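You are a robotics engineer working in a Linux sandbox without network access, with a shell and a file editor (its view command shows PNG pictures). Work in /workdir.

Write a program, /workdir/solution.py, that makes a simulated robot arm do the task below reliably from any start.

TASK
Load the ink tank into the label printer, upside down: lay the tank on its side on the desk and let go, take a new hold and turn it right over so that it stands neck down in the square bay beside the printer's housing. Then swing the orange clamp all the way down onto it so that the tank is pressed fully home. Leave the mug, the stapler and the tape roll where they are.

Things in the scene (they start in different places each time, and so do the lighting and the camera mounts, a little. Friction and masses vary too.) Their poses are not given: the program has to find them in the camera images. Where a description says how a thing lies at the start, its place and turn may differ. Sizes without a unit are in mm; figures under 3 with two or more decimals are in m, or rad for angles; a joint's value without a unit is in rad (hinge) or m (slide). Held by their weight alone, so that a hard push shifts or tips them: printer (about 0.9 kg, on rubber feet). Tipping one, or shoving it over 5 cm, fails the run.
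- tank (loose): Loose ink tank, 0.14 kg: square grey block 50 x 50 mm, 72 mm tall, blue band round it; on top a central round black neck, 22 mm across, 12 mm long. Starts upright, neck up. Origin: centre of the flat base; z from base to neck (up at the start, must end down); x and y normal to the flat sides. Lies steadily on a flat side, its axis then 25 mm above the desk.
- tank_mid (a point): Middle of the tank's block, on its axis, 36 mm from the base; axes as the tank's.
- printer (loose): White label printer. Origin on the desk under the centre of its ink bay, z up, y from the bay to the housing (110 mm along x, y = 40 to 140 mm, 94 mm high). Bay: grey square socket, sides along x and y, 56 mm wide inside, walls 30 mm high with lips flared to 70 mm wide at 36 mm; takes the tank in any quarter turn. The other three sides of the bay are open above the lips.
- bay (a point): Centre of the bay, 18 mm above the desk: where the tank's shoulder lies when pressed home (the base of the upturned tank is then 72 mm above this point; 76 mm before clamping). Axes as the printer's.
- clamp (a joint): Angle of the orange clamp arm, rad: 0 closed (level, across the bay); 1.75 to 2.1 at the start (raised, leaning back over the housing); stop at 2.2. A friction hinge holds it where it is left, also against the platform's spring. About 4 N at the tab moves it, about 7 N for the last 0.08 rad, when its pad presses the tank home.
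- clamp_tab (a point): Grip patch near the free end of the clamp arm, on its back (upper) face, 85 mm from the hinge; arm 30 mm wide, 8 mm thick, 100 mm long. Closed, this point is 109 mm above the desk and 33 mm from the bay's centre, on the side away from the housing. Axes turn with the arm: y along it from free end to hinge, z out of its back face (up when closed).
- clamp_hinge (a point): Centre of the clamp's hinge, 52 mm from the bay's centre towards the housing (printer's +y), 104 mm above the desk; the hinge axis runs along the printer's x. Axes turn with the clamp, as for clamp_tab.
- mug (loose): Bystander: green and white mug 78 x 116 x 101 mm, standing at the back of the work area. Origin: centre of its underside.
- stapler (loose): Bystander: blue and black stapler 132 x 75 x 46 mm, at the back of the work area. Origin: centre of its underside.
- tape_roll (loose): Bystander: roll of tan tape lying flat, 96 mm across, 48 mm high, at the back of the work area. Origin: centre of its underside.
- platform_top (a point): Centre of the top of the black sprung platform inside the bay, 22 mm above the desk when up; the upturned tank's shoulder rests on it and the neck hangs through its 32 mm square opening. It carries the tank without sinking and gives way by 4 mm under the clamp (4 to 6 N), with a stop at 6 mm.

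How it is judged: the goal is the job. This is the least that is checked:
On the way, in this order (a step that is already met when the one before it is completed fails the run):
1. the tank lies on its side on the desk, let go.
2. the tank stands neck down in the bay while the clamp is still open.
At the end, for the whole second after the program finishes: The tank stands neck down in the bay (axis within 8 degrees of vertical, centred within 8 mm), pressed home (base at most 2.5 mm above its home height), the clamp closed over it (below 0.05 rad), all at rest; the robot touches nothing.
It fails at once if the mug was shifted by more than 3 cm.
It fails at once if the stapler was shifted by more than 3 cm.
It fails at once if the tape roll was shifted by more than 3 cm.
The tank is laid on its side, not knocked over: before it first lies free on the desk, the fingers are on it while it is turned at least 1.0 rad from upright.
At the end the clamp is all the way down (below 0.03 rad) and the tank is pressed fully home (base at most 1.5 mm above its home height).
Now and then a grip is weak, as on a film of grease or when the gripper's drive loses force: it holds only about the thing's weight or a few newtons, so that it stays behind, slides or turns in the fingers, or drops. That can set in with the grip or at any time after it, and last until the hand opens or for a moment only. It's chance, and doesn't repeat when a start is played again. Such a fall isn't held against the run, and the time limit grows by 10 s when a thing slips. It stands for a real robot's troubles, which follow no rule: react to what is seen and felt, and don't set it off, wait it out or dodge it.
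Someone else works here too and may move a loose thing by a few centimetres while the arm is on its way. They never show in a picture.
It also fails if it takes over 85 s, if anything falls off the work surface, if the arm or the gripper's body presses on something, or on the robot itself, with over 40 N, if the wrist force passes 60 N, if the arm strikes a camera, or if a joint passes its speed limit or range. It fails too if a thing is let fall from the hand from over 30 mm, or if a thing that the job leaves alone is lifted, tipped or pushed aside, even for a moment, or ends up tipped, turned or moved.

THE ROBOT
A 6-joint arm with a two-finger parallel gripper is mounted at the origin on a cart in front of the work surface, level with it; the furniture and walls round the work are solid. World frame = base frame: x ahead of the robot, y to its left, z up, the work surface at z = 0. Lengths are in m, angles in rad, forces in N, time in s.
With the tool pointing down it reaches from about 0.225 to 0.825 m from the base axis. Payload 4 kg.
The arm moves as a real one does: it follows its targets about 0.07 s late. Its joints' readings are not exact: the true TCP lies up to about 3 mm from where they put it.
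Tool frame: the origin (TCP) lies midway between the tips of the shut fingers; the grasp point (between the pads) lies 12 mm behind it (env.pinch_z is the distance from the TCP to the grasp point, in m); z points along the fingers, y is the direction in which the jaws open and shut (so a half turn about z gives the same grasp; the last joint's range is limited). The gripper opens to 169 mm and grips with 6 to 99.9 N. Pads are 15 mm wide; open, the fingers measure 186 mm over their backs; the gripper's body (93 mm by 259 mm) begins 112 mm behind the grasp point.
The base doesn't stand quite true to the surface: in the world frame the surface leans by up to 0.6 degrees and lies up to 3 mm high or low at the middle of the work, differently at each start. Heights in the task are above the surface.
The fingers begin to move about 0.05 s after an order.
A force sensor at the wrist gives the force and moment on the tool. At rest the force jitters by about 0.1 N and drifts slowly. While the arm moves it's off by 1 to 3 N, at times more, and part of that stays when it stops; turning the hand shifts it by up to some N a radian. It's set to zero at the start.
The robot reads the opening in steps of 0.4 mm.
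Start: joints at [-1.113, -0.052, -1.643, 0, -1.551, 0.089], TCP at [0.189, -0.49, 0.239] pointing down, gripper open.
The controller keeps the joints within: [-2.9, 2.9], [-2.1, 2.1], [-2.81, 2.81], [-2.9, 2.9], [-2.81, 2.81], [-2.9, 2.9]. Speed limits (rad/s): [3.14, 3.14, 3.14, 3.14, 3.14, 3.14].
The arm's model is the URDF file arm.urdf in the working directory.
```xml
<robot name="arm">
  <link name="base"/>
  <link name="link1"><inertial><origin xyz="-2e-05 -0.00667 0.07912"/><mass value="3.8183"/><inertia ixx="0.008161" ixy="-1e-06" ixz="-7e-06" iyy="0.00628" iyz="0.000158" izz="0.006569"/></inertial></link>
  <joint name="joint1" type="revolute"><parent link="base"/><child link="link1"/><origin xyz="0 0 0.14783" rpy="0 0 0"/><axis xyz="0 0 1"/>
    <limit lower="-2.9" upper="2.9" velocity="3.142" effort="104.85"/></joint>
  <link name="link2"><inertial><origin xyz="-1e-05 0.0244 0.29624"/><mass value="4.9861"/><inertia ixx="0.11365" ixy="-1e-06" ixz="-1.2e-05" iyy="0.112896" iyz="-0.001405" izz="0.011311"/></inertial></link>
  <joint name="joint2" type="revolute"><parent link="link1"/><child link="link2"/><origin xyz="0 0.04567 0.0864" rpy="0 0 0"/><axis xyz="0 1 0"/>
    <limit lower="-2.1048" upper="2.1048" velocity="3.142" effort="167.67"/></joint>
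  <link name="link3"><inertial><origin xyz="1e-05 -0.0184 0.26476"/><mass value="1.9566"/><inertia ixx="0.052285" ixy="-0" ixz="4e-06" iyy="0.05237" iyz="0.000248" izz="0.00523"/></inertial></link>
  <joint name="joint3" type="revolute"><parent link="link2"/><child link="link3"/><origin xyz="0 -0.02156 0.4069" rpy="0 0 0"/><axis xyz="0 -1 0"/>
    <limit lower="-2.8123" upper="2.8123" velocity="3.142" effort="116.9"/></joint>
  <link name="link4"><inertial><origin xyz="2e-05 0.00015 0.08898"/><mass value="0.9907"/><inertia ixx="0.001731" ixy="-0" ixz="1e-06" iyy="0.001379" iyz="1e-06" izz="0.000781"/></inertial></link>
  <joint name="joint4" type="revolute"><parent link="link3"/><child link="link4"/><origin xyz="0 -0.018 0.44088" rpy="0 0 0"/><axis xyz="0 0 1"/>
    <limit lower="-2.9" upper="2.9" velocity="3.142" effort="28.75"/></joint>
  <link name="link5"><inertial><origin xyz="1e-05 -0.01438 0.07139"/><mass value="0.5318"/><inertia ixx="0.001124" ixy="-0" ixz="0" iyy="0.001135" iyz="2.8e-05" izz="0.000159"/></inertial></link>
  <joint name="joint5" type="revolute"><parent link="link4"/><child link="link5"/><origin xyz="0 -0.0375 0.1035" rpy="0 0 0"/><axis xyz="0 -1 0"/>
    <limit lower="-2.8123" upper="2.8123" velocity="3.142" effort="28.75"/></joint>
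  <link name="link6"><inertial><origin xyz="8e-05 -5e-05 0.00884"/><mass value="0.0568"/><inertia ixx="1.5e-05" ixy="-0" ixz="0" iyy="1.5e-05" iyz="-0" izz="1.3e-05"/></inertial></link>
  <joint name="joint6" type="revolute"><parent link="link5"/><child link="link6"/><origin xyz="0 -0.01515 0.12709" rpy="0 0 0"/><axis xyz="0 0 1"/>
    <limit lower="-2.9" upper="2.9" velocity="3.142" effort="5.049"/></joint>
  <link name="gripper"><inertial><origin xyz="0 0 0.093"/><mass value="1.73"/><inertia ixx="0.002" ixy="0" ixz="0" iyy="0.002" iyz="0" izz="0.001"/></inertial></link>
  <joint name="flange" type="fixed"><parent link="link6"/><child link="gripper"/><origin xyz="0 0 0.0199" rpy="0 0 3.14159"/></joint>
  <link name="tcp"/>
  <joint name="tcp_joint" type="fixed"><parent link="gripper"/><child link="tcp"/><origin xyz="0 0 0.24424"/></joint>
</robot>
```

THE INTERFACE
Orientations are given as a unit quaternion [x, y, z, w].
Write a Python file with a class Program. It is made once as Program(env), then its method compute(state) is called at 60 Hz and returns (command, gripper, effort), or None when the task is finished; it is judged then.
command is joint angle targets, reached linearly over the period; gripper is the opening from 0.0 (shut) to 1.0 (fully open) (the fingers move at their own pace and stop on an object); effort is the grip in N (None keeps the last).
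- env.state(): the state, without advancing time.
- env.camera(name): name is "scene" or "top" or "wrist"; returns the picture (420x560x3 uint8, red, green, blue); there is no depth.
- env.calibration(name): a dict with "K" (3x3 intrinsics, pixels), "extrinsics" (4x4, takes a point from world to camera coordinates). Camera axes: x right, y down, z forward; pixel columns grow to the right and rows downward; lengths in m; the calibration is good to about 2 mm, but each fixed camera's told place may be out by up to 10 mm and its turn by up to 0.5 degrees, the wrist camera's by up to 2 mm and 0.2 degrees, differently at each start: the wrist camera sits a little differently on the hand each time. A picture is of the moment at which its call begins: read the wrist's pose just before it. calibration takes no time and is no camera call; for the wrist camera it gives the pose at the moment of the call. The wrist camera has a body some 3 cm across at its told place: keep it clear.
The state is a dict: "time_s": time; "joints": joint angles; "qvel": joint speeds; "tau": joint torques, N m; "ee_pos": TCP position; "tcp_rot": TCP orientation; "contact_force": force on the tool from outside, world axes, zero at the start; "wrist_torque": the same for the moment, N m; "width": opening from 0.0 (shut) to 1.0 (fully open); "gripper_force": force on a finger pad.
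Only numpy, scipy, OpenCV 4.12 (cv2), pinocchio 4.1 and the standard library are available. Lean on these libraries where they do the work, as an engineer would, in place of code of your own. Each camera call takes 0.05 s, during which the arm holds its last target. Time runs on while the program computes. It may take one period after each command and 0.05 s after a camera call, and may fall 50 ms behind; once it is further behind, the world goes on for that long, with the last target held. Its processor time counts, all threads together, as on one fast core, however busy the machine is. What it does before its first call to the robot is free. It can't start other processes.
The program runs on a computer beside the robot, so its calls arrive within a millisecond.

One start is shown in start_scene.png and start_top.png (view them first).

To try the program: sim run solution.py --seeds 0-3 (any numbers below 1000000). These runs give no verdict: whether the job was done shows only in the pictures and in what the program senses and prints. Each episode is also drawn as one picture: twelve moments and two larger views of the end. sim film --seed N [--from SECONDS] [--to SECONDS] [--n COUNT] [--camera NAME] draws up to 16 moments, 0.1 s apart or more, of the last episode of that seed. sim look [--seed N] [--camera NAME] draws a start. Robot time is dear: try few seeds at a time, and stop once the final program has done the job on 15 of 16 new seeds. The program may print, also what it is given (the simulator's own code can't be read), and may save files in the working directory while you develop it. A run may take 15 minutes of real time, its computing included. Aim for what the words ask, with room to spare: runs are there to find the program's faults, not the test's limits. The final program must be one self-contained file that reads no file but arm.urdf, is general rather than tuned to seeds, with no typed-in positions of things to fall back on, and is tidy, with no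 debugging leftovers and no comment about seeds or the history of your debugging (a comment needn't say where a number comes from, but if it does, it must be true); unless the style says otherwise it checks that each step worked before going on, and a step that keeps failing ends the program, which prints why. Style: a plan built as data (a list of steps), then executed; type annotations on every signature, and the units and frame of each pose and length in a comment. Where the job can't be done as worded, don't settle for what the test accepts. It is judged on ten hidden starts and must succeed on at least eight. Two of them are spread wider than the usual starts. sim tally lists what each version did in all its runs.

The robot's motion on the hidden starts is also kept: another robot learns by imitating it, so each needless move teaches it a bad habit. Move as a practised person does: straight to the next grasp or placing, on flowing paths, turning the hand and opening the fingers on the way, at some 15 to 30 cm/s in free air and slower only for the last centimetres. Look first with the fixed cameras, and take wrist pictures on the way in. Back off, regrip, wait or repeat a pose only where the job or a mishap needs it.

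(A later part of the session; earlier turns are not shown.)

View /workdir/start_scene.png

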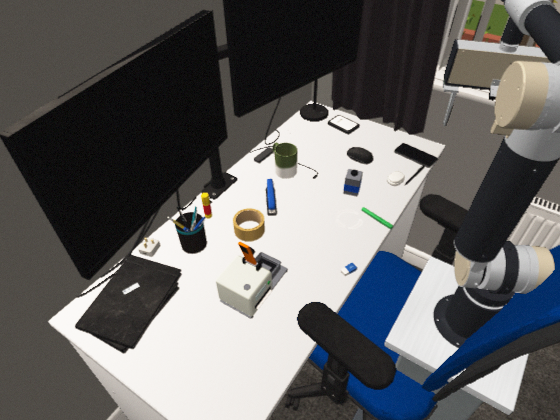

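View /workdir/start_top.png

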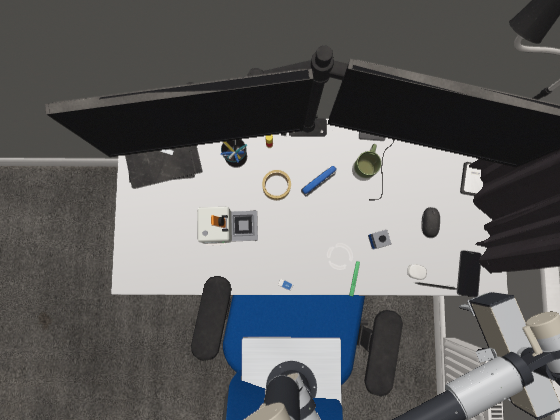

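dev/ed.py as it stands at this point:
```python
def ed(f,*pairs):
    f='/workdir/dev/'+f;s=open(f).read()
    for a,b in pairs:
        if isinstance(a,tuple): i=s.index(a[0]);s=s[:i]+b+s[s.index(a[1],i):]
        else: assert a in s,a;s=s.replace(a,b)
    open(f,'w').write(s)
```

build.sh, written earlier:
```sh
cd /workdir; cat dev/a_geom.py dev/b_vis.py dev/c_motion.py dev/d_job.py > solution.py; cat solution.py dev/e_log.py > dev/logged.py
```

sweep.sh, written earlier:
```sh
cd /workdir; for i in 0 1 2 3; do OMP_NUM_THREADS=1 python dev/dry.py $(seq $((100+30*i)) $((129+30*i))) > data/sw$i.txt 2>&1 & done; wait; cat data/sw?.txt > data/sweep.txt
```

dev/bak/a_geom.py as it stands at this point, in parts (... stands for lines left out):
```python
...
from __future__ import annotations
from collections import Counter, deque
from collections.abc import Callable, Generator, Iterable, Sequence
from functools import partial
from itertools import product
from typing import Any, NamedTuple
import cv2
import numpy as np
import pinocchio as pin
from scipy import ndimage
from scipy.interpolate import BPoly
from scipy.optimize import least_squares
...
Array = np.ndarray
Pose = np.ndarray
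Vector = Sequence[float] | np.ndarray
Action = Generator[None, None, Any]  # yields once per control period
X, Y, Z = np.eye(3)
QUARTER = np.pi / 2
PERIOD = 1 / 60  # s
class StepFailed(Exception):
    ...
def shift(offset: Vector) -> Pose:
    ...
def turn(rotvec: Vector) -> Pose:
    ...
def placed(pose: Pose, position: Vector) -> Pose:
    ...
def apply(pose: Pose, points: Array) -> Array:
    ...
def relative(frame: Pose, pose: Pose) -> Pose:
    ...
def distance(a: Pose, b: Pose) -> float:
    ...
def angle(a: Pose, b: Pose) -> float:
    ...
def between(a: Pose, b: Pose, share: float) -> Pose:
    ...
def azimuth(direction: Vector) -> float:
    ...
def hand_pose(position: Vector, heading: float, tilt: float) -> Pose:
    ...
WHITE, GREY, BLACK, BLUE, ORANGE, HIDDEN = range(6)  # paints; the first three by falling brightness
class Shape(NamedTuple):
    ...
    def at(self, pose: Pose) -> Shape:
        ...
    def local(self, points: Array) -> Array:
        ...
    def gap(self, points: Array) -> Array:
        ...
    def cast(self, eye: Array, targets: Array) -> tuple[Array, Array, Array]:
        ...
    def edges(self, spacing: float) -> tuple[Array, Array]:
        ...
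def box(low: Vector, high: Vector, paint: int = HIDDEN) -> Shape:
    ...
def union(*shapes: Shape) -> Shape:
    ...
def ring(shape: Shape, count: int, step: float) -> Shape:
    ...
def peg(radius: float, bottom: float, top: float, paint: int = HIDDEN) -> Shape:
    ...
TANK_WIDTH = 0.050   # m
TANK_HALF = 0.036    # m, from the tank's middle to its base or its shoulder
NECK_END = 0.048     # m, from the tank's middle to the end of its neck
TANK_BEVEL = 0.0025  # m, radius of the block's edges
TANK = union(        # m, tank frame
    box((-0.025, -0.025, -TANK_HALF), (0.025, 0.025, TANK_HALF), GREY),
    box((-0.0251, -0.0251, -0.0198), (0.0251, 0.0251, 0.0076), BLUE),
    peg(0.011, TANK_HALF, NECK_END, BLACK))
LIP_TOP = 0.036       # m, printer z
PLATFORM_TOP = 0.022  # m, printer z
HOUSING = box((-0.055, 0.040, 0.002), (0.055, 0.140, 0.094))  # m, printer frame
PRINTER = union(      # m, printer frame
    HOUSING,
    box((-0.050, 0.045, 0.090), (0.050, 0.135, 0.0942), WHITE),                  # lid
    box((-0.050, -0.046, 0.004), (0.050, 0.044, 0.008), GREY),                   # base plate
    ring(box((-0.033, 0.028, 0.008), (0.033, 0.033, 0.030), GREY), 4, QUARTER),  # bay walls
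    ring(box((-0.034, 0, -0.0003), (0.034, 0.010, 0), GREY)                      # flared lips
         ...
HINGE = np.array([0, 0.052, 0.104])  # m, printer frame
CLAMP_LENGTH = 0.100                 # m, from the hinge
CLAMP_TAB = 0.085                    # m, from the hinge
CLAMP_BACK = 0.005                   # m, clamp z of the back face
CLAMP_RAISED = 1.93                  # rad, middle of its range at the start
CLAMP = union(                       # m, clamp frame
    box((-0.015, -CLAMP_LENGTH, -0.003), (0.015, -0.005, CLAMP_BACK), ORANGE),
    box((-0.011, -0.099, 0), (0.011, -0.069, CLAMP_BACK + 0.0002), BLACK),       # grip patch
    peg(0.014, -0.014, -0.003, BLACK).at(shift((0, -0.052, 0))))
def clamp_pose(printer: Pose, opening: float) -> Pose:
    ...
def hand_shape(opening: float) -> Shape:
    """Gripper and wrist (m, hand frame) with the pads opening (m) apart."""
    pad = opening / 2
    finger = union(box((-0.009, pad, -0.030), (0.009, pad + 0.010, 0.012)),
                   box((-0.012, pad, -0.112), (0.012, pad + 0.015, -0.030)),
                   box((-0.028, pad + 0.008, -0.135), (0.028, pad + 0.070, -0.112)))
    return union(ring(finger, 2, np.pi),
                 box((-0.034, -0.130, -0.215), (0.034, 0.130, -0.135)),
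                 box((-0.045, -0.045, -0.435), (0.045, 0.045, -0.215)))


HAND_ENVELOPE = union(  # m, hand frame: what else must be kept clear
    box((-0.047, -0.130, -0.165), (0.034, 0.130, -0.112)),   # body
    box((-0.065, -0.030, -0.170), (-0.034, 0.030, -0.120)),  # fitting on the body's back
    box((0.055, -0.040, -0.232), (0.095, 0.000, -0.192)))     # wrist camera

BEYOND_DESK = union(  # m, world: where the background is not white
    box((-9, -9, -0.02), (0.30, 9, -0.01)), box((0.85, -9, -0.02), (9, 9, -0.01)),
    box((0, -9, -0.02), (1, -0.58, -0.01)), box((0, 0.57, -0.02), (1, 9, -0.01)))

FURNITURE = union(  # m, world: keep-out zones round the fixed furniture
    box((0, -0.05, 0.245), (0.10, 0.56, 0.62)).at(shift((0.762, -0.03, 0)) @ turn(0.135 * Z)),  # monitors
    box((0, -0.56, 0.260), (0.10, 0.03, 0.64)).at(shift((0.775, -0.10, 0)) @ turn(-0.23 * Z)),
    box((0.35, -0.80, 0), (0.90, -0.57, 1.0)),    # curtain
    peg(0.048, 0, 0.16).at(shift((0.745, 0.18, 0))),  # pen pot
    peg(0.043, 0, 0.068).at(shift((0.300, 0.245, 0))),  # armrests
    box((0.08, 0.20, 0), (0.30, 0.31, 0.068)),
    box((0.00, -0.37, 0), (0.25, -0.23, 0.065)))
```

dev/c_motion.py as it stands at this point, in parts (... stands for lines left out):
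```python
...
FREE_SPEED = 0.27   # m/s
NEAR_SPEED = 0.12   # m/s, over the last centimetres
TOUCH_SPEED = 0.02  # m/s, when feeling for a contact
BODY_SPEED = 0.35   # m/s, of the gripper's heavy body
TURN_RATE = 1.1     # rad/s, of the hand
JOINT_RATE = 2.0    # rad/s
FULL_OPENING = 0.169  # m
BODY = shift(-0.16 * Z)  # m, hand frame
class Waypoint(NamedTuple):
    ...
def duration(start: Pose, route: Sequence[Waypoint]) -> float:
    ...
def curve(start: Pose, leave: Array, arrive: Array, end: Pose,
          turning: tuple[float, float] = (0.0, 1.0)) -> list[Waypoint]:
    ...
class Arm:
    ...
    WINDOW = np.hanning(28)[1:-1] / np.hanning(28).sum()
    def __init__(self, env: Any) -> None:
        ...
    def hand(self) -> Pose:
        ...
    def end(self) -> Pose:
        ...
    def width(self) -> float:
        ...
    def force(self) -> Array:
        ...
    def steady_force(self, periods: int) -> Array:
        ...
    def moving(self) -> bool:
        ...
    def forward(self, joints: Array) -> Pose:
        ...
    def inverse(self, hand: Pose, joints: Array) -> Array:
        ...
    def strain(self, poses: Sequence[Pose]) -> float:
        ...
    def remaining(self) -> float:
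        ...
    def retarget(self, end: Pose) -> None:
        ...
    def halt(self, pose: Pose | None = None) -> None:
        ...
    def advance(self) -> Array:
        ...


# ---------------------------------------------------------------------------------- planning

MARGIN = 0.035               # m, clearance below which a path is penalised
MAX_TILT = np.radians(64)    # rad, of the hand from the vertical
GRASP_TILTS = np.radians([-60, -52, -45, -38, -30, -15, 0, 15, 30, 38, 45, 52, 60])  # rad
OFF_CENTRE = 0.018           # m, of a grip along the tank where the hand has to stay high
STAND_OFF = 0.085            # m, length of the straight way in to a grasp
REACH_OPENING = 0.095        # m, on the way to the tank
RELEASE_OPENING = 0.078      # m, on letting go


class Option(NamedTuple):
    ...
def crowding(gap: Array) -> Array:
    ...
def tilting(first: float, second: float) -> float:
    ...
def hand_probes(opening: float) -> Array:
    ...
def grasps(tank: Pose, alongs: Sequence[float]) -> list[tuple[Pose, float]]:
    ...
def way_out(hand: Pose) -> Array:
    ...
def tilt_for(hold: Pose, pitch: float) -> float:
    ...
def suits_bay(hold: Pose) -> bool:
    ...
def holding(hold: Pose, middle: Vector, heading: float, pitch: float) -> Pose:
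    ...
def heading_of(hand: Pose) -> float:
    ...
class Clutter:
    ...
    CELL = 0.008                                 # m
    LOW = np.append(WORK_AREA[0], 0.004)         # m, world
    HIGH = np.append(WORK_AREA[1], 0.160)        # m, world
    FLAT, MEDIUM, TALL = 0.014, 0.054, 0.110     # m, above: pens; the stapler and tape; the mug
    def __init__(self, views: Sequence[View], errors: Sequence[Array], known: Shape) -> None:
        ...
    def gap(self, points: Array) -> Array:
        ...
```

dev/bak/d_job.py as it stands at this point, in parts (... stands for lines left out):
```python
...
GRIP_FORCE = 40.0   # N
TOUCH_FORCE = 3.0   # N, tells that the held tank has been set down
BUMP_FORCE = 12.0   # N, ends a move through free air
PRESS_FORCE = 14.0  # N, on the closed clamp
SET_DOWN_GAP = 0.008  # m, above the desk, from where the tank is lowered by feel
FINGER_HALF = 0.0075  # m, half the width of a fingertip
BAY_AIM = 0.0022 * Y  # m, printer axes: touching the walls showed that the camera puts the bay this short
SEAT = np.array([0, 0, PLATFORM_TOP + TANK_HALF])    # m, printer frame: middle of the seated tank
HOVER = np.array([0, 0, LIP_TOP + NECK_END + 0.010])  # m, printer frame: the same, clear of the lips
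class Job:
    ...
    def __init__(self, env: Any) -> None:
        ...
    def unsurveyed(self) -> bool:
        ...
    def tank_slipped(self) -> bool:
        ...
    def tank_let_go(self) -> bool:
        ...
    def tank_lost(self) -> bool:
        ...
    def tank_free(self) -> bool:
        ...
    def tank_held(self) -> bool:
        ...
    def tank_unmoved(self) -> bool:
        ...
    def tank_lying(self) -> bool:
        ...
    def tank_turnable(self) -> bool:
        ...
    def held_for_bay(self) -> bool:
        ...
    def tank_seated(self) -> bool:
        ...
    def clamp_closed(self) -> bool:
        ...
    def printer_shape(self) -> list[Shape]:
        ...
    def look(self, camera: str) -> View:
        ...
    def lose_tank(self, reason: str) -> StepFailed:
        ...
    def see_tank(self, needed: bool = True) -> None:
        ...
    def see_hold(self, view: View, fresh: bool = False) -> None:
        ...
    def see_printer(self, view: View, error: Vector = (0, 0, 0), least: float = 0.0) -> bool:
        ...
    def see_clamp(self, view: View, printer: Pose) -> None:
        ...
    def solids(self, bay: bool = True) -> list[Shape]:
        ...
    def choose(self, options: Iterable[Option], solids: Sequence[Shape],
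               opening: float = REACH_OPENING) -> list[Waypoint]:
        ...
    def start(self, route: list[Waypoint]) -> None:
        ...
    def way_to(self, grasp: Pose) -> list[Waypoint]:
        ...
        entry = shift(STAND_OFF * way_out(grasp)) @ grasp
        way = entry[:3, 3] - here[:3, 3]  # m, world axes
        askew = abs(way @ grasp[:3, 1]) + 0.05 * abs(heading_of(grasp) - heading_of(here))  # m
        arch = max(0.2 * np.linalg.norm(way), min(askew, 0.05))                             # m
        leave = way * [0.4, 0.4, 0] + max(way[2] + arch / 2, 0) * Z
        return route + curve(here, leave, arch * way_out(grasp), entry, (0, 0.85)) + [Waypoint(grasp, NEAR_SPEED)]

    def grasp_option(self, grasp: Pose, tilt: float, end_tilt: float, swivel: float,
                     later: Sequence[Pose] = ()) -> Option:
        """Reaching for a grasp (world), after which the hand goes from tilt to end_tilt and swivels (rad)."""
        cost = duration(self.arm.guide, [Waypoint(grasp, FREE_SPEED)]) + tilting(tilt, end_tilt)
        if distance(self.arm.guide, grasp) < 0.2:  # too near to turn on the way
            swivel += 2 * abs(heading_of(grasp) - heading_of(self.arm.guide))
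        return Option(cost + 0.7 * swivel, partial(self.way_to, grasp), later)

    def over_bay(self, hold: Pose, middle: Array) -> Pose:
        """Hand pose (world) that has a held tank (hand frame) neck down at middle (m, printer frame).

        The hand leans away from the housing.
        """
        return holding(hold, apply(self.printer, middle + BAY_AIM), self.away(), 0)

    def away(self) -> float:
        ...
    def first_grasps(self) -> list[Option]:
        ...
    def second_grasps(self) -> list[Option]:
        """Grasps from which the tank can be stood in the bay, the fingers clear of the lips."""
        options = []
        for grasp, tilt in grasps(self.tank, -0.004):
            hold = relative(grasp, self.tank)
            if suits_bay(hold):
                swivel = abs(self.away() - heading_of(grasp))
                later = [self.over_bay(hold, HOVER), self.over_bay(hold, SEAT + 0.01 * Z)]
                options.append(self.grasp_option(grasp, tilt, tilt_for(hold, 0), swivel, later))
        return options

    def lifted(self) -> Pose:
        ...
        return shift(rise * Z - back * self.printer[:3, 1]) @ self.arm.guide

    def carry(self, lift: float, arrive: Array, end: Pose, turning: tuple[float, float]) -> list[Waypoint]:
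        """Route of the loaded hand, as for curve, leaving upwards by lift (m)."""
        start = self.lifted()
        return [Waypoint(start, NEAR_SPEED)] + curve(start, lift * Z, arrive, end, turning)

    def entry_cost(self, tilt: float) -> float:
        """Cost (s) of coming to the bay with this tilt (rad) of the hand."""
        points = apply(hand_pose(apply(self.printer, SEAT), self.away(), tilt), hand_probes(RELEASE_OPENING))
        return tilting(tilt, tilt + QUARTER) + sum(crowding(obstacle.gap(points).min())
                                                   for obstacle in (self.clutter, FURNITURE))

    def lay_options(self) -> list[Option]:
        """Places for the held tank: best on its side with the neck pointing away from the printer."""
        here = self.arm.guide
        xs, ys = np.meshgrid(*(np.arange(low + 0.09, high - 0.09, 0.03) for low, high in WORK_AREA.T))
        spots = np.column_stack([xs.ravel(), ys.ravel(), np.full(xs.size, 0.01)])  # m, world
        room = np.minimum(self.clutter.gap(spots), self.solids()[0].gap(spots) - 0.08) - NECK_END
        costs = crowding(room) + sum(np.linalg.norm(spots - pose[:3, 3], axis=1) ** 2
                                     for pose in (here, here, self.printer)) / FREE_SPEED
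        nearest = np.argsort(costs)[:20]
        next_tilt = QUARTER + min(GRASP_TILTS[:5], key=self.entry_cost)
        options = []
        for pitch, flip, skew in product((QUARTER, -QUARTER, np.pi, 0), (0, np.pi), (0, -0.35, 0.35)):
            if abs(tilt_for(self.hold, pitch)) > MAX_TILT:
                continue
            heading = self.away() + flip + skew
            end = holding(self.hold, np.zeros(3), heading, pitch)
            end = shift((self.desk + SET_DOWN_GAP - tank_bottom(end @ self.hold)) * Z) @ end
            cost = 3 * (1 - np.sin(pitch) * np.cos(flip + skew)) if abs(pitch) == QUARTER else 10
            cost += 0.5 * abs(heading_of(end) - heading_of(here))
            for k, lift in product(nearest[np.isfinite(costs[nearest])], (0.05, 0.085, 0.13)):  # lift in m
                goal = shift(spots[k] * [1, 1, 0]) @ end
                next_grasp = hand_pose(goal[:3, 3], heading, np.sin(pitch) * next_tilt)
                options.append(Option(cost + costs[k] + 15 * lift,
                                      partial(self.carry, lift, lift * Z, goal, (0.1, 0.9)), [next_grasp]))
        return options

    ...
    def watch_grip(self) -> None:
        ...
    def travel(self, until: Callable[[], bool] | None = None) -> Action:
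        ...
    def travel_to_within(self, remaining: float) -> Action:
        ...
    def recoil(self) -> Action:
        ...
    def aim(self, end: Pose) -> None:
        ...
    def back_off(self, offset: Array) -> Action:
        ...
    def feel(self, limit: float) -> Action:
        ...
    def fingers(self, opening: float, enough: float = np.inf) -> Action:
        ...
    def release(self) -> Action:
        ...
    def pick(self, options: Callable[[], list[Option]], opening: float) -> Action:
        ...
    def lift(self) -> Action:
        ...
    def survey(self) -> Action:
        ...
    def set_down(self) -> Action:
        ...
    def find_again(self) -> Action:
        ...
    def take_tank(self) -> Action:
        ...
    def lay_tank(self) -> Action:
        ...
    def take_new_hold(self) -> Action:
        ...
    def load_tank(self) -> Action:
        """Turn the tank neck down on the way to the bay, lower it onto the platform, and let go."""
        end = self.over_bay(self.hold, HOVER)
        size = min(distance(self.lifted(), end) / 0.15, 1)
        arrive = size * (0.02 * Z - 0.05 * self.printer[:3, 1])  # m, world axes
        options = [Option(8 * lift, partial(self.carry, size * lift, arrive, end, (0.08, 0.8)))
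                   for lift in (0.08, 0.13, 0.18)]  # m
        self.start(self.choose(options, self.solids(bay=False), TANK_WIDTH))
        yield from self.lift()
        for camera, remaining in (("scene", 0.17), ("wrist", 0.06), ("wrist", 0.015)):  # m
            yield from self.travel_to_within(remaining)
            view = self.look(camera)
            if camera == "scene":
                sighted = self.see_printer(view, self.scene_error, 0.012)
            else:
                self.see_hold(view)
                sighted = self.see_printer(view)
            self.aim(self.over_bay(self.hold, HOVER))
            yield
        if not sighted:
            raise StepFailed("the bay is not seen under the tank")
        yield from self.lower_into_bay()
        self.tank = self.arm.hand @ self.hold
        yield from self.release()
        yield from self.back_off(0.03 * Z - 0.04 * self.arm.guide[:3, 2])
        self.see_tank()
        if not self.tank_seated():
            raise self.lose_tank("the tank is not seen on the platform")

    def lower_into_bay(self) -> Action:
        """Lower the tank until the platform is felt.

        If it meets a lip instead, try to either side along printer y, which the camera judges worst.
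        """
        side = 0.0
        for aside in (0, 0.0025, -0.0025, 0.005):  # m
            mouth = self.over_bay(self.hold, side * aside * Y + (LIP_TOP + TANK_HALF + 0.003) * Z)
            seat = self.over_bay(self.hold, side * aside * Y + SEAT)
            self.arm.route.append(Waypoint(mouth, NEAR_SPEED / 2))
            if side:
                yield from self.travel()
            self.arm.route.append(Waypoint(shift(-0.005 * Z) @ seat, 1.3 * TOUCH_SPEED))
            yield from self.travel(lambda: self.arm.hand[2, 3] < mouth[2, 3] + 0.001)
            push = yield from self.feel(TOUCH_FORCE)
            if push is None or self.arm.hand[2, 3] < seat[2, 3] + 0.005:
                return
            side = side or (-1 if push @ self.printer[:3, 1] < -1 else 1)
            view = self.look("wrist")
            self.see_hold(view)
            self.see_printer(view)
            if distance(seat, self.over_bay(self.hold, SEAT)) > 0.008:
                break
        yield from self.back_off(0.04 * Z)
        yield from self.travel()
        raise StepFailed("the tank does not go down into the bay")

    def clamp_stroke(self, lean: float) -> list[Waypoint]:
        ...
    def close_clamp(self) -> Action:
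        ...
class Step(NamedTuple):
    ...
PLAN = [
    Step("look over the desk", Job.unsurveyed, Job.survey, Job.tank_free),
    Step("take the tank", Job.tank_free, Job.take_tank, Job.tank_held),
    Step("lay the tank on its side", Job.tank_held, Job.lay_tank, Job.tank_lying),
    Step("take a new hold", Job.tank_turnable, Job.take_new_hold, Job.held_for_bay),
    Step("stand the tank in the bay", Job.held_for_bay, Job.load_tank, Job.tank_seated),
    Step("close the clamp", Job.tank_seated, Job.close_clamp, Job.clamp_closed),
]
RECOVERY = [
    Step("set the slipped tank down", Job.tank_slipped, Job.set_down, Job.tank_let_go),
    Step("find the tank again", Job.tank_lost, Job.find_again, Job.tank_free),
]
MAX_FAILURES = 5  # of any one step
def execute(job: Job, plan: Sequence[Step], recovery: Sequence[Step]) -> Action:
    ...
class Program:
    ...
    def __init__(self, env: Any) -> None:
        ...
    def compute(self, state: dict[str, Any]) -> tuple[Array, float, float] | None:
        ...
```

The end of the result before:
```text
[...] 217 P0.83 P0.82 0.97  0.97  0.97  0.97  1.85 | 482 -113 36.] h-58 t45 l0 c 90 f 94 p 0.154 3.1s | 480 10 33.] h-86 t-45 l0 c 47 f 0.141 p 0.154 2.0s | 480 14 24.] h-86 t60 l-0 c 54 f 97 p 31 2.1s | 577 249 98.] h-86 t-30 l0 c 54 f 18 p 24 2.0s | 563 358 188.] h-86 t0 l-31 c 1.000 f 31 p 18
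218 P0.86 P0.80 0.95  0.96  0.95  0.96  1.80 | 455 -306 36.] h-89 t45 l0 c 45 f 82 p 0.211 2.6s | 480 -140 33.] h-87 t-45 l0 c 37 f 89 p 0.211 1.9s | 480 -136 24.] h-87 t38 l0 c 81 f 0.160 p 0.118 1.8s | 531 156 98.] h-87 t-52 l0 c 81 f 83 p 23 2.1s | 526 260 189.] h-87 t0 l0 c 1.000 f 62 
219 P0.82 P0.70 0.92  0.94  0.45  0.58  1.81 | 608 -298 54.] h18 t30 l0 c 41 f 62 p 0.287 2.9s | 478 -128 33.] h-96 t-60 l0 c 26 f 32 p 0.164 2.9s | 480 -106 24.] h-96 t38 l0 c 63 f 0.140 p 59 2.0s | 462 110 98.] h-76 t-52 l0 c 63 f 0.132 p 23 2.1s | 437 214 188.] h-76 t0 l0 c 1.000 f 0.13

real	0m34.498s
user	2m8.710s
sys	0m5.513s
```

```bash
cd /workdir; grep -E "FAILED|Error|[cfp] (0[0-9]|1[0-3]|-)" data/sweep.txt | cut -c1-4,40-330
```

```text
129  1.98 | 632 -236 36.] h26 t38 l0 c 43 f 70 p 0.164 3.0s | 480 -200 33.] h101 t-52 l0 c 24 f 38 p 08 2.4s | 481 -204 24.] h101 t45 l0 c 44 f 27 p 0.167 2.0s | 478 29 98.] h-79 t-45 l0 c 44 f 27 p 23 3.8s | 455 147 178.] h-79 t0 l0 c 1.000 f 0.134 p 23 1.6s
144  1.85 | 496 -248 36.] h-17 t30 l0 c 81 f 76 p 0.113 2.6s | 420 -320 33.] h58 t-60 l0 c 09 f 71 p 71 2.4s | 418 -323 24.] h58 t30 l0 c 59 f 29 p 0.273 1.9s | 485 16 98.] h-102 t-60 l0 c 59 f 29 p 24 3.5s | 508 123 186.] h-102 t0 l0 c 1.000 f 93 p 25 1.8s
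153  1.85 | 636 -288 54.] h6 t30 l0 c 10 f 63 p 0.336 3.0s | 447 -158 33.] h-101 t-60 l0 c 02 f 14 p 0.277 3.0s | 451 -136 24.] h-101 t38 l0 c 51 f 0.166 p 0.148 2.0s | 496 192 98.] h-81 t-52 l0 c 51 f 77 p 23 2.1s | 478 300 186.] h-81 t0 l0 c 1.000 f 99 p 25 1.6s
162  1.63 | 631 -209 36.] h-88 t30 l0 c 52 f 13 p 0.232 3.3s | 420 -80 33.] h-82 t-60 l0 c 29 f 22 p 0.169 1.9s | 419 -76 24.] h-82 t38 l0 c 57 f 0.187 p 81 2.0s | 508 161 98.] h-82 t-52 l0 c 57 f 90 p 23 2.0s | 495 250 195.] h-82 t0 l0 c 1.000 f 94 p 25 1.6s
186  1.97 | 522 -143 36.] h-90 t45 l-0 c 60 f 87 p 0.144 3.2s | 480 -20 33.] h-84 t-45 l0 c 48 f 0.111 p 0.144 1.9s | 480 -16 24.] h-84 t52 l0 c 49 f 0.105 p 55 2.0s | 590 217 98.] h-84 t-38 l0 c 49 f 09 p 23 2.0s | 572 335 181.] h-84 t0 l-31 c 0.137 f 22 p 17 1.6s
189  1.79 | 562 -138 36.] h-80 t45 l0 c 46 f 85 p 0.139 3.3s | 480 10 33.] h-81 t-45 l0 c 38 f 91 p 0.139 1.9s | 479 14 24.] h-81 t52 l0 c 55 f 0.107 p 48 2.0s | 587 239 98.] h-81 t-38 l0 c 55 f 05 p 23 2.0s | 565 341 191.] h-81 t0 l-31 c 1.000 f 20 p 19 1.6s
196  1.79 | 438 -268 36.] h-111 t30 l-0 c 41 f 80 p 0.358 2.6s | 480 -110 33.] h-98 t-60 l0 c 32 f 60 p 0.291 1.9s FAILED no safe way was found [598.8 242.7  -0. ] rpy[ 0.  -0.  12.3][ 480. -110.   24.] rpy[ 89.8 -90.   -7.5]
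```

```bash
cd /workdir; sim run dev/logged.py --seeds 182,189,153 2>&1 | tail -30
```

```text
seed 182: ran (18.46 s, 0.86 s of it while the program computed)
  peaks (forces smoothed over 0.04 s; joint_speed as a share of its limit): {'wrist_N': 15.77, 'joint_speed': 0.55}
  printed:
     17.16 The tank is loaded and the clamp is closed.
    data/r_67986 halts ['6.51', '12.26', '16.41'] weak grip None
seed 189: ran (19.93 s, 0.68 s of it while the program computed)
  peaks (forces smoothed over 0.04 s; joint_speed as a share of its limit): {'wrist_N': 17.2, 'joint_speed': 0.46}
  printed:
     12.35 Could not stand the tank in the bay: the hand bumped into something.
     13.93 Could not stand the tank in the bay: the hand bumped into something.
     15.50 Could not stand the tank in the bay: the hand bumped into something.
     17.03 Could not stand the tank in the bay: the hand bumped into something.
     18.63 Could not stand the tank in the bay: the hand bumped into something.
     18.63 Giving up: this step has failed 5 times.
    data/r_15816 halts ['7.02', '11.82', '12.35', '13.40', '13.93', '14.97', '15.50', '16.50', '17.03', '18.10', '18.63'] weak grip None
seed 153: ran (20.31 s, 0.99 s of it while the program computed)
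  peaks (forces smoothed over 0.04 s; joint_speed as a share of its limit): {'wrist_N': 16.73, 'joint_speed': 0.6}; upsets: ['tank was moved 26 mm at 2.2 s']
  printed:
     19.01 The tank is loaded and the clamp is closed.
    data/r_15578 halts ['7.99', '14.18', '18.26'] weak grip None
seed 153 drawn, picture: /workdir/pics/film_28_153.png
seed 182 drawn, picture: /workdir/pics/film_28_182.png
seed 189 drawn, picture: /workdir/pics/film_28_189.png
3 run
```

```bash
cd /workdir; sed -n 10,45p data/r_15816.txt
```

View /workdir/pics/film_28_189.png

View /workdir/pics/film_28_182.png

```text
  3.55 track 20ms tank 0.97 [ 563.4 -140.1   36.9] rpy[ 0.  -0.   9.3] d=[-0.6  0.3  2.4]
  4.53 see_hold 16ms [0.9] [-1.8  2.  -2.3] g=135.0 F=40.0
  4.53 choose 12ms [482.  11.  31.] head -80 tilt -45 lean 0 gaps clutter 0.037 furn 0.090 prn 0.144
  4.93 see_hold 11ms [0.89] [-1.8  2.1 -2.3] g=135.0 F=40.0
  6.22 see_hold 14ms [0.92] [-1.8  2.1 -2.3] g=135.0 F=40.0
  7.02 halt 0ms [482.2  11.1  21.6] rpy[-179.9   45.   -79.4] F=[-1.1 -1.   4.5]
  7.22 track 20ms tank 0.95 [480.5  10.   24.1] rpy[90.  -0.  10.4] d=[ 0.3 -0.4 -0.3]
  7.27 track 16ms tank 0.91 [494.3  15.3  24.1] rpy[90.  -0.  10.6] d=[13.4  4.   0. ]
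  7.27 track 35ms printer 0.88 [595.7 243.5   1.1] rpy[ 0.  -0.  10.5] d=[-12.4  -2.6   0. ]
  7.27 choose 4ms [480.  14.  24.] head -80 tilt 52 lean -0 gaps clutter 0.045 furn 0.110 prn 0.046
  8.48 track 19ms tank 0.94 [482.7   7.6  25.1] rpy[90.  -0.  10.2] d=[ 2.2 -2.4  1. ]
  9.62 see_hold 16ms [0.92] [3.9 2.4 3.4] g=38.1 F=40.0
  9.62 choose 5ms [584. 242. 100.] head -79 tilt -38 lean 0 gaps clutter 0.043 furn 0.003 prn 0.022
  9.97 see_hold 12ms [0.91] [3.9 2.4 3.4] g=38.1 F=40.0
 11.03 track 36ms printer 0.90 [595.7 243.5   1.1] rpy[ 0.  -0.  10.4] d=[ 0. -0.  0.]
 11.48 see_hold 16ms [0.96] [3.9 2.4 3.4] g=38.1 F=40.0
 11.48 track 42ms printer 0.89 [583.2 236.3  -0.3] rpy[ 0.  -0.   9.8] d=[ 1.3 -2.  -1.4]
 11.72 see_hold 12ms [0.95] [3.9 2.4 3.4] g=38.1 F=40.0
 11.72 track 36ms printer 0.92 [583.1 236.4  -0.9] rpy[ 0.  -0.   9.9] d=[-0.1  0.1 -0.5]
 11.82 halt 0ms [580.6 238.6 100.3] rpy[179.3  38.  -80.1] F=[-16.5  -2.6   0.6]
 12.35 see_hold 12ms [0.95] [3.9 2.3 3.4] g=38.1 F=40.0
 12.35 halt 0ms [571.1 238.2 105.7] rpy[179.3  38.  -80. ] F=[-0.3  0.1 -1.2]
 12.35 >>> Could not stand the tank in the bay: the hand bumped into something.
 12.35 choose 4ms [585. 240.  98.] head -80 tilt -38 lean 0 gaps clutter 0.082 furn 0.004 prn 0.022
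 12.90 see_hold 12ms [0.92] [3.9 2.3 3.4] g=38.1 F=40.0
 12.95 track 32ms printer 0.91 [596.7 241.5  -0.9] rpy[ 0.  -0.   9.1] d=[-0.2 -0.2 -0. ]
 13.02 see_hold 12ms [0.92] [3.9 2.4 3.4] g=38.1 F=40.0
 13.02 track 40ms printer 0.91 [583.2 234.8  -0.2] rpy[ 0.  -0.   9.9] d=[ 0.1 -1.6  0.6]
 13.08 see_hold 11ms [0.92] [3.9 2.4 3.4] g=38.1 F=40.0
 13.08 track 36ms printer 0.90 [583.2 234.8  -0.2] rpy[ 0.  -0.   9.9] d=[ 0. -0.  0.]
 13.40 halt 0ms [582.  238.   96.6] rpy[179.6  38.2 -80.1] F=[-16.2  -2.6   2.6]
 13.93 see_hold 12ms [0.95] [3.9 2.3 3.4] g=38.1 F=40.0
 13.93 halt 0ms [573.4 236.8 103.1] rpy[179.7  38.2 -80.1] F=[-0.3 -0.5 -1.6]
 13.93 >>> Could not stand the tank in the bay: the hand bumped into something.
 13.93 choose 1ms [585. 238.  99.] head -80 tilt -38 lean 0 gaps clutter 0.084 furn 0.004 prn 0.022
 14.47 see_hold 12ms [0.92] [3.9 2.3 3.4] g=38.1 F=40.0
```

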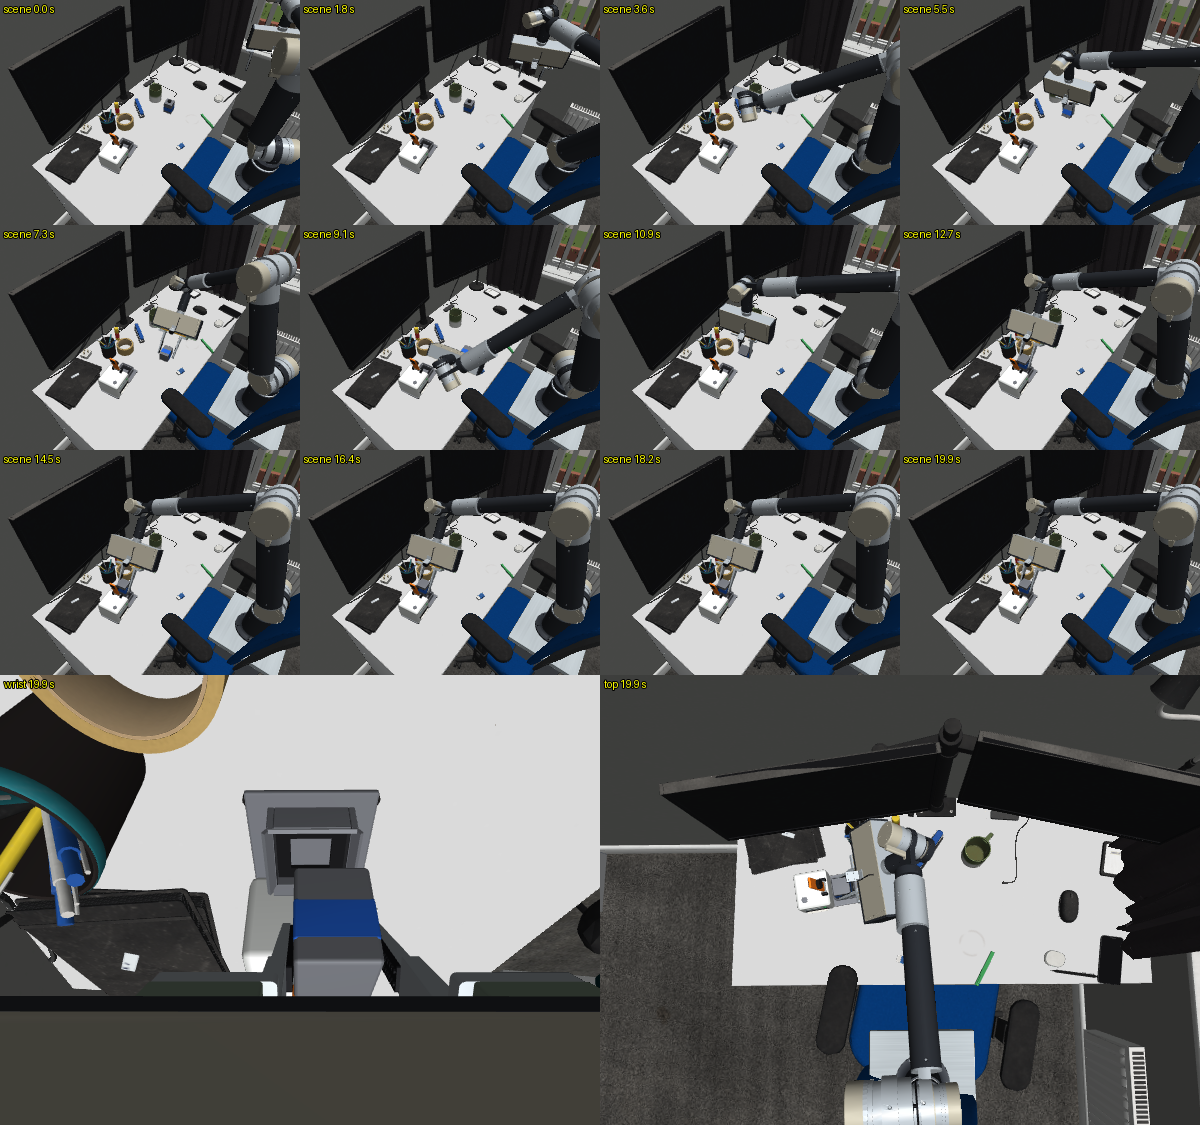

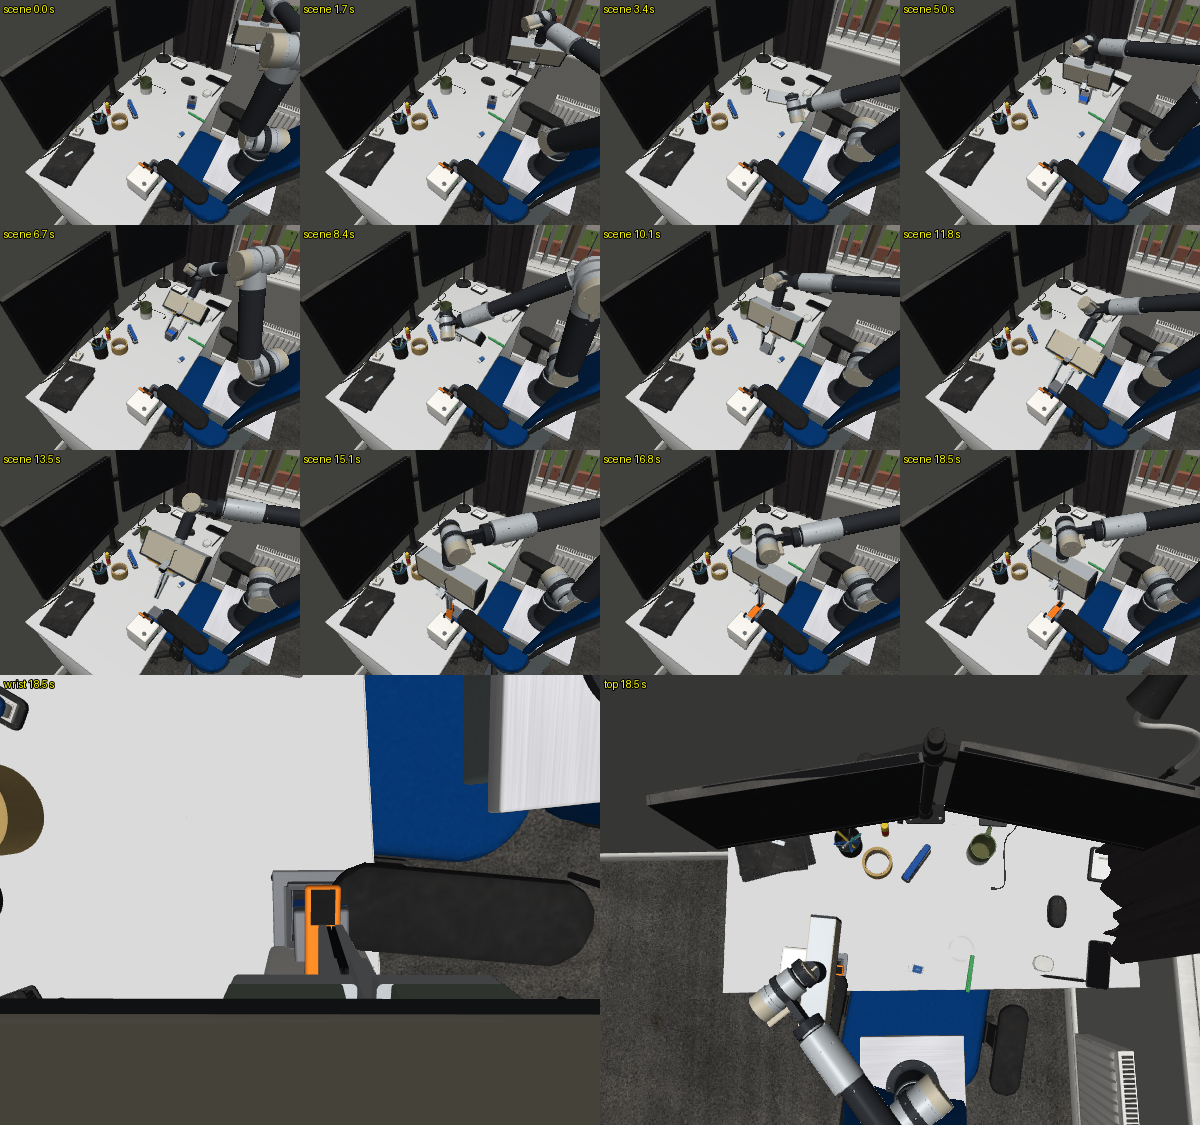

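```bash
cd /workdir/dev; python - <<'E'
from ed import ed
ed('a_geom.py',("shift((0.762, -0.03, 0))","shift((0.754, -0.03, 0))"),("shift((0.775, -0.10, 0))","shift((0.768, -0.10, 0))"))
ed('c_motion.py',("OFF_CENTRE = ","BAY_LEANS = (0, -0.09, 0.09, -0.18, 0.18)  # rad, about printer y, that the shallow bay takes\nOFF_CENTRE = "))
ed('d_job.py',
(("    def over_bay(","    def away("),'''    def over_bay(self, hold: Pose, lean: float, middle: Array) -> Pose:
        """Hand pose (world) that has a held tank (hand frame) neck down at middle (m, printer frame).

        The hand tilts away from the housing. To keep its wide body off the furniture, it leans
        sideways by lean (rad) about the tank's shoulder.
        """
        upright = holding(hold, apply(self.printer, middle + BAY_AIM), self.away(), 0)
        shoulder = self.printer @ shift(middle - TANK_HALF * Z)
        return shoulder @ shift(TANK_WIDTH / 2 * abs(lean) * Z) @ turn(lean * Y) @ relative(shoulder, upright)

    def entry(self, hold: Pose) -> tuple[float, float]:
        """The least cost (s) of coming to the bay with a held tank (hand frame), and its lean (rad)."""
        probes, costs = hand_probes(RELEASE_OPENING), []
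        for lean in BAY_LEANS:
            points = np.vstack([apply(self.over_bay(hold, lean, middle), probes) for middle in (HOVER, SEAT)])
            gap = min(obstacle.gap(points).min() for obstacle in (self.clutter, FURNITURE))  # m
            costs.append((float(crowding(gap)) + 8 * abs(lean), lean))
            if gap > MARGIN:
                break
        return min(costs)

'''),
("""                later = [self.over_bay(hold, HOVER), self.over_bay(hold, SEAT + 0.01 * Z)]
                options.append(self.grasp_option(grasp, tilt, tilt_for(hold, 0), swivel, later))
""","""                cost, lean = self.entry(hold)
                later = [self.over_bay(hold, lean, middle) for middle in (HOVER, SEAT + 0.01 * Z)]
                option = self.grasp_option(grasp, tilt, tilt_for(hold, 0), swivel)
                options.append(Option(option.cost + cost, option.route, later))
"""),
("""end_tilt: float, swivel: float,
                     later: Sequence[Pose] = ()) -> Option:""","end_tilt: float, swivel: float) -> Option:"),
("partial(self.way_to, grasp), later)","partial(self.way_to, grasp))"),
(("    def entry_cost(","    def lay_options"),'''    def entry_cost(self, tilt: float) -> float:
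        """Cost (s) of coming to the bay with this tilt (rad) of the hand."""
        return tilting(tilt, tilt + QUARTER) + self.entry(turn(-tilt * Y))[0]

'''),
("        end = self.over_bay(self.hold, HOVER)\n","        lean = self.entry(self.hold)[1]\n        end = self.over_bay(self.hold, lean, HOVER)\n"),
("self.aim(self.over_bay(self.hold, HOVER))","self.aim(self.over_bay(self.hold, lean, HOVER))"),
("""self.lower_into_bay()
        self.tank = self.arm.hand @ self.hold""","""self.lower_into_bay(lean)
        self.tank = settled(self.arm.hand @ self.hold)"""),
("lower_into_bay(self) ->","lower_into_bay(self, lean: float) ->"),
("Lower the tank until the platform is felt.","Lower the tank, leaning (rad) as for over_bay, until the platform is felt."),
("over_bay(self.hold, side *","over_bay(self.hold, lean, side *"),
("self.over_bay(self.hold, SEAT))","self.over_bay(self.hold, lean, SEAT))"),
)
E
sh build.sh; cd ..; sh dev/sweep.sh;  grep -E "FAILED|Error|[cfp] (0[0-9]|1[0-3]|-)|t-[0-9]+ l-?[1-9]" data/sweep.txt | cut -c1-4,40-330; cat dev/t8.py
```

```text
110  1.83 | 504 -289 36.] h-33 t30 l-0 c 70 f 73 p 0.354 2.6s | 450 -50 33.] h-91 t-60 l0 c 30 f 0.115 p 0.249 2.2s | 450 -46 24.] h-91 t38 l0 c 53 f 0.133 p 0.138 2.0s | 543 259 100.] h-91 t-52 l-5 c 53 f 44 p 23 2.1s | 546 366 188.] h-91 t0 l-10 c 1.000 f 41 p 24 1.6s
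119  2.01 | 574 -95 36.] h18 t45 l0 c 42 f 88 p 0.200 3.2s | 480 -20 33.] h-83 t-45 l0 c 42 f 89 p 0.169 3.1s | 480 -16 24.] h-83 t38 l0 c 75 f 0.110 p 76 1.8s | 560 209 98.] h-103 t-52 l0 c 71 f 71 p 23 2.1s | 584 329 178.] h-103 t-0 l-21 c 0.133 f 31 p 20 1.7s
129  1.98 | 632 -236 36.] h26 t38 l0 c 43 f 70 p 0.164 3.0s | 480 -200 33.] h101 t-52 l0 c 24 f 31 p 08 2.4s | 481 -204 24.] h101 t45 l0 c 44 f 27 p 0.167 2.0s | 478 29 98.] h-79 t-45 l0 c 44 f 27 p 23 3.8s | 455 147 178.] h-79 t0 l0 c 1.000 f 0.126 p 23 1.6s
134  1.85 | 609 -249 36.] h-22 t30 l0 c 28 f 68 p 0.329 3.0s | 450 -80 33.] h-82 t-60 l0 c 17 f 61 p 0.283 2.2s | 448 -62 24.] h-82 t45 l0 c 41 f 0.150 p 0.145 2.1s | 562 271 116.] h-82 t-44 l-10 c 41 f 40 p 26 2.1s | 555 380 187.] h-82 t0 l-10 c 1.000 f 34 p 24 1.6s
138  2.02 | 463 -218 36.] h-28 t30 l0 c 69 f 81 p 0.227 2.7s | 420 -80 33.] h-78 t-60 l0 c 40 f 94 p 0.196 2.1s | 419 -76 24.] h-78 t38 l0 c 62 f 0.196 p 91 2.0s | 572 171 102.] h-78 t-51 l-10 c 62 f 33 p 23 2.1s | 551 293 177.] h-78 t0 l-10 c 1.000 f 33 p 21 1.6s
144  1.85 | 496 -248 36.] h-17 t30 l0 c 81 f 76 p 0.113 2.6s | 420 -320 33.] h58 t-60 l0 c 09 f 64 p 71 2.4s | 418 -323 24.] h58 t30 l0 c 59 f 29 p 0.273 1.9s | 485 16 98.] h-102 t-60 l0 c 59 f 29 p 24 3.5s | 508 123 186.] h-102 t0 l0 c 1.000 f 85 p 25 1.8s
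151  1.91 | 620 -269 36.] h-9 t30 l-0 c 23 f 66 p 0.358 3.0s | 450 -110 33.] h-86 t-60 l0 c 23 f 49 p 0.308 2.5s | 450 -106 24.] h-86 t38 l0 c 54 f 0.173 p 0.197 2.0s | 539 265 102.] h-86 t-51 l-10 c 54 f 52 p 23 2.1s | 536 380 184.] h-86 t0 l-10 c 1.000 f 51 p 23 1.6s
153  1.85 | 636 -288 54.] h6 t30 l0 c 10 f 63 p 0.336 3.0s | 447 -158 33.] h-101 t-60 l0 c 02 f 14 p 0.277 3.0s | 451 -136 24.] h-101 t38 l0 c 51 f 0.158 p 0.148 2.0s | 496 192 98.] h-81 t-52 l0 c 51 f 77 p 23 2.1s | 478 300 186.] h-81 t0 l0 c 1.000 f 91 p 25 1.6s
168  1.95 | 523 -242 36.] h-5 t52 l0 c 51 f 84 p 0.298 2.9s | 480 -110 33.] h-63 t-38 l0 c 35 f 54 p 0.251 2.8s | 478 -106 24.] h-63 t60 l0 c 40 f 0.189 p 87 2.0s | 564 222 100.] h-83 t-30 l-5 c 40 f 37 p 24 2.1s | 551 339 181.] h-83 t0 l-10 c 1.000 f 38 p 22 1.5s
176  2.02 | 393 -224 36.] h-115 t45 l0 c 60 f 90 p 0.193 2.8s | 540 -140 33.] h-99 t-45 l0 c 40 f 90 p 0.193 2.0s | 541 -136 24.] h-99 t38 l0 c 56 f 78 p 0.133 1.8s | 578 169 102.] h-79 t-51 l-10 c 56 f 31 p 23 2.2s | 560 291 177.] h-79 t0 l-10 c 1.000 f 30 p 21 1.6s
178  1.83 | 590 -173 36.] h-11 t30 l0 c 39 f 75 p 0.236 3.1s | 450 -50 33.] h-85 t-60 l0 c 28 f 71 p 0.222 2.4s | 450 -46 24.] h-85 t52 l0 c 45 f 0.136 p 88 2.2s | 566 236 102.] h-85 t-37 l-10 c 45 f 45 p 23 2.1s | 561 344 188.] h-85 t-0 l-10 c 1.000 f 32 p 24 1.5s
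186  1.97 | 522 -143 36.] h-90 t45 l-0 c 60 f 87 p 0.144 3.2s | 480 -20 33.] h-84 t-45 l0 c 48 f 0.104 p 0.144 1.9s | 480 -16 24.] h-84 t52 l0 c 49 f 0.105 p 55 2.0s | 583 216 102.] h-84 t-37 l-10 c 49 f 32 p 23 2.1s | 573 335 181.] h-84 t0 l-21 c 0.147 f 36 p 20 1.5s
189  1.79 | 562 -138 36.] h-80 t45 l0 c 46 f 84 p 0.139 3.3s | 480 10 33.] h-81 t-45 l0 c 38 f 83 p 0.139 1.9s | 479 14 24.] h-81 t60 l0 c 52 f 0.107 p 26 2.1s | 580 238 102.] h-81 t-29 l-10 c 52 f 28 p 24 2.0s | 567 341 191.] h-81 t0 l-21 c 1.000 f 34 p 21 1.5s
196  1.79 | 438 -268 36.] h-111 t30 l-0 c 41 f 80 p 0.358 2.6s | 450 -140 33.] h-78 t-60 l0 c 28 f 34 p 0.316 2.0s | 449 -136 24.] h-78 t52 l-0 c 44 f 0.186 p 0.162 2.2s | 591 243 102.] h-78 t-37 l-10 c 44 f 09 p 23 2.2s | 570 345 191.] h-78 t0 l-31 c 1.000 f 20 p 20 1.5s
213  1.87 | 559 -96 36.] h-102 t30 l0 c 49 f 29 p 0.211 3.4s | 480 -50 33.] h-114 t-60 l0 c 35 f 50 p 0.211 1.9s | 482 -46 24.] h-114 t45 l-0 c 44 f 61 p 0.102 2.1s | 553 266 100.] h-94 t-45 l-5 c 44 f 50 p 23 2.1s | 560 377 187.] h-94 t-0 l-21 c 1.000 f 50 p 21 1.6s
217  1.85 | 482 -113 36.] h-58 t45 l0 c 90 f 94 p 0.154 3.1s | 480 10 33.] h-86 t-45 l0 c 47 f 0.133 p 0.154 2.0s | 480 14 24.] h-86 t52 l-0 c 58 f 97 p 55 2.0s | 570 249 102.] h-86 t-37 l-10 c 58 f 41 p 23 2.1s | 565 358 188.] h-86 t0 l-21 c 1.000 f 47 p 21 1.5s
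exec(open('dev/u.py').read())
rng=np.random.default_rng(0)
for k in (49531,43350,6606,94446,70849,10908):
  out=[]
  for d in load(k)['pics'][-6:-1]:
    v=mk(d);T=d['tank'] if d['hold'] is None else d['hand']@d['hold']
    ref=v.track(PRINTER,d['printer'],[TANK.at(T),CLAMP.at(clamp_pose(d['printer'],d['clamp']))]).pose;s=''
    for a in np.arange(8)*np.pi/4:
        g=shift(.03*np.array([np.cos(a),np.sin(a),0]))@ref@turn(rng.uniform(-.15,.15)*Z);Tg=T if d['hold'] is not None else g@relative(ref,T)
        m=v.track(PRINTER,g,[TANK.at(Tg),CLAMP.at(clamp_pose(g,d['clamp']))]);ok=distance(m.pose,ref)<.005
        s+=('+' if ok else 'X') if m.score>GOOD_MATCH else ('o' if ok else '-')
    out.append(d['n']+' '+s)
  print(k,out)
```

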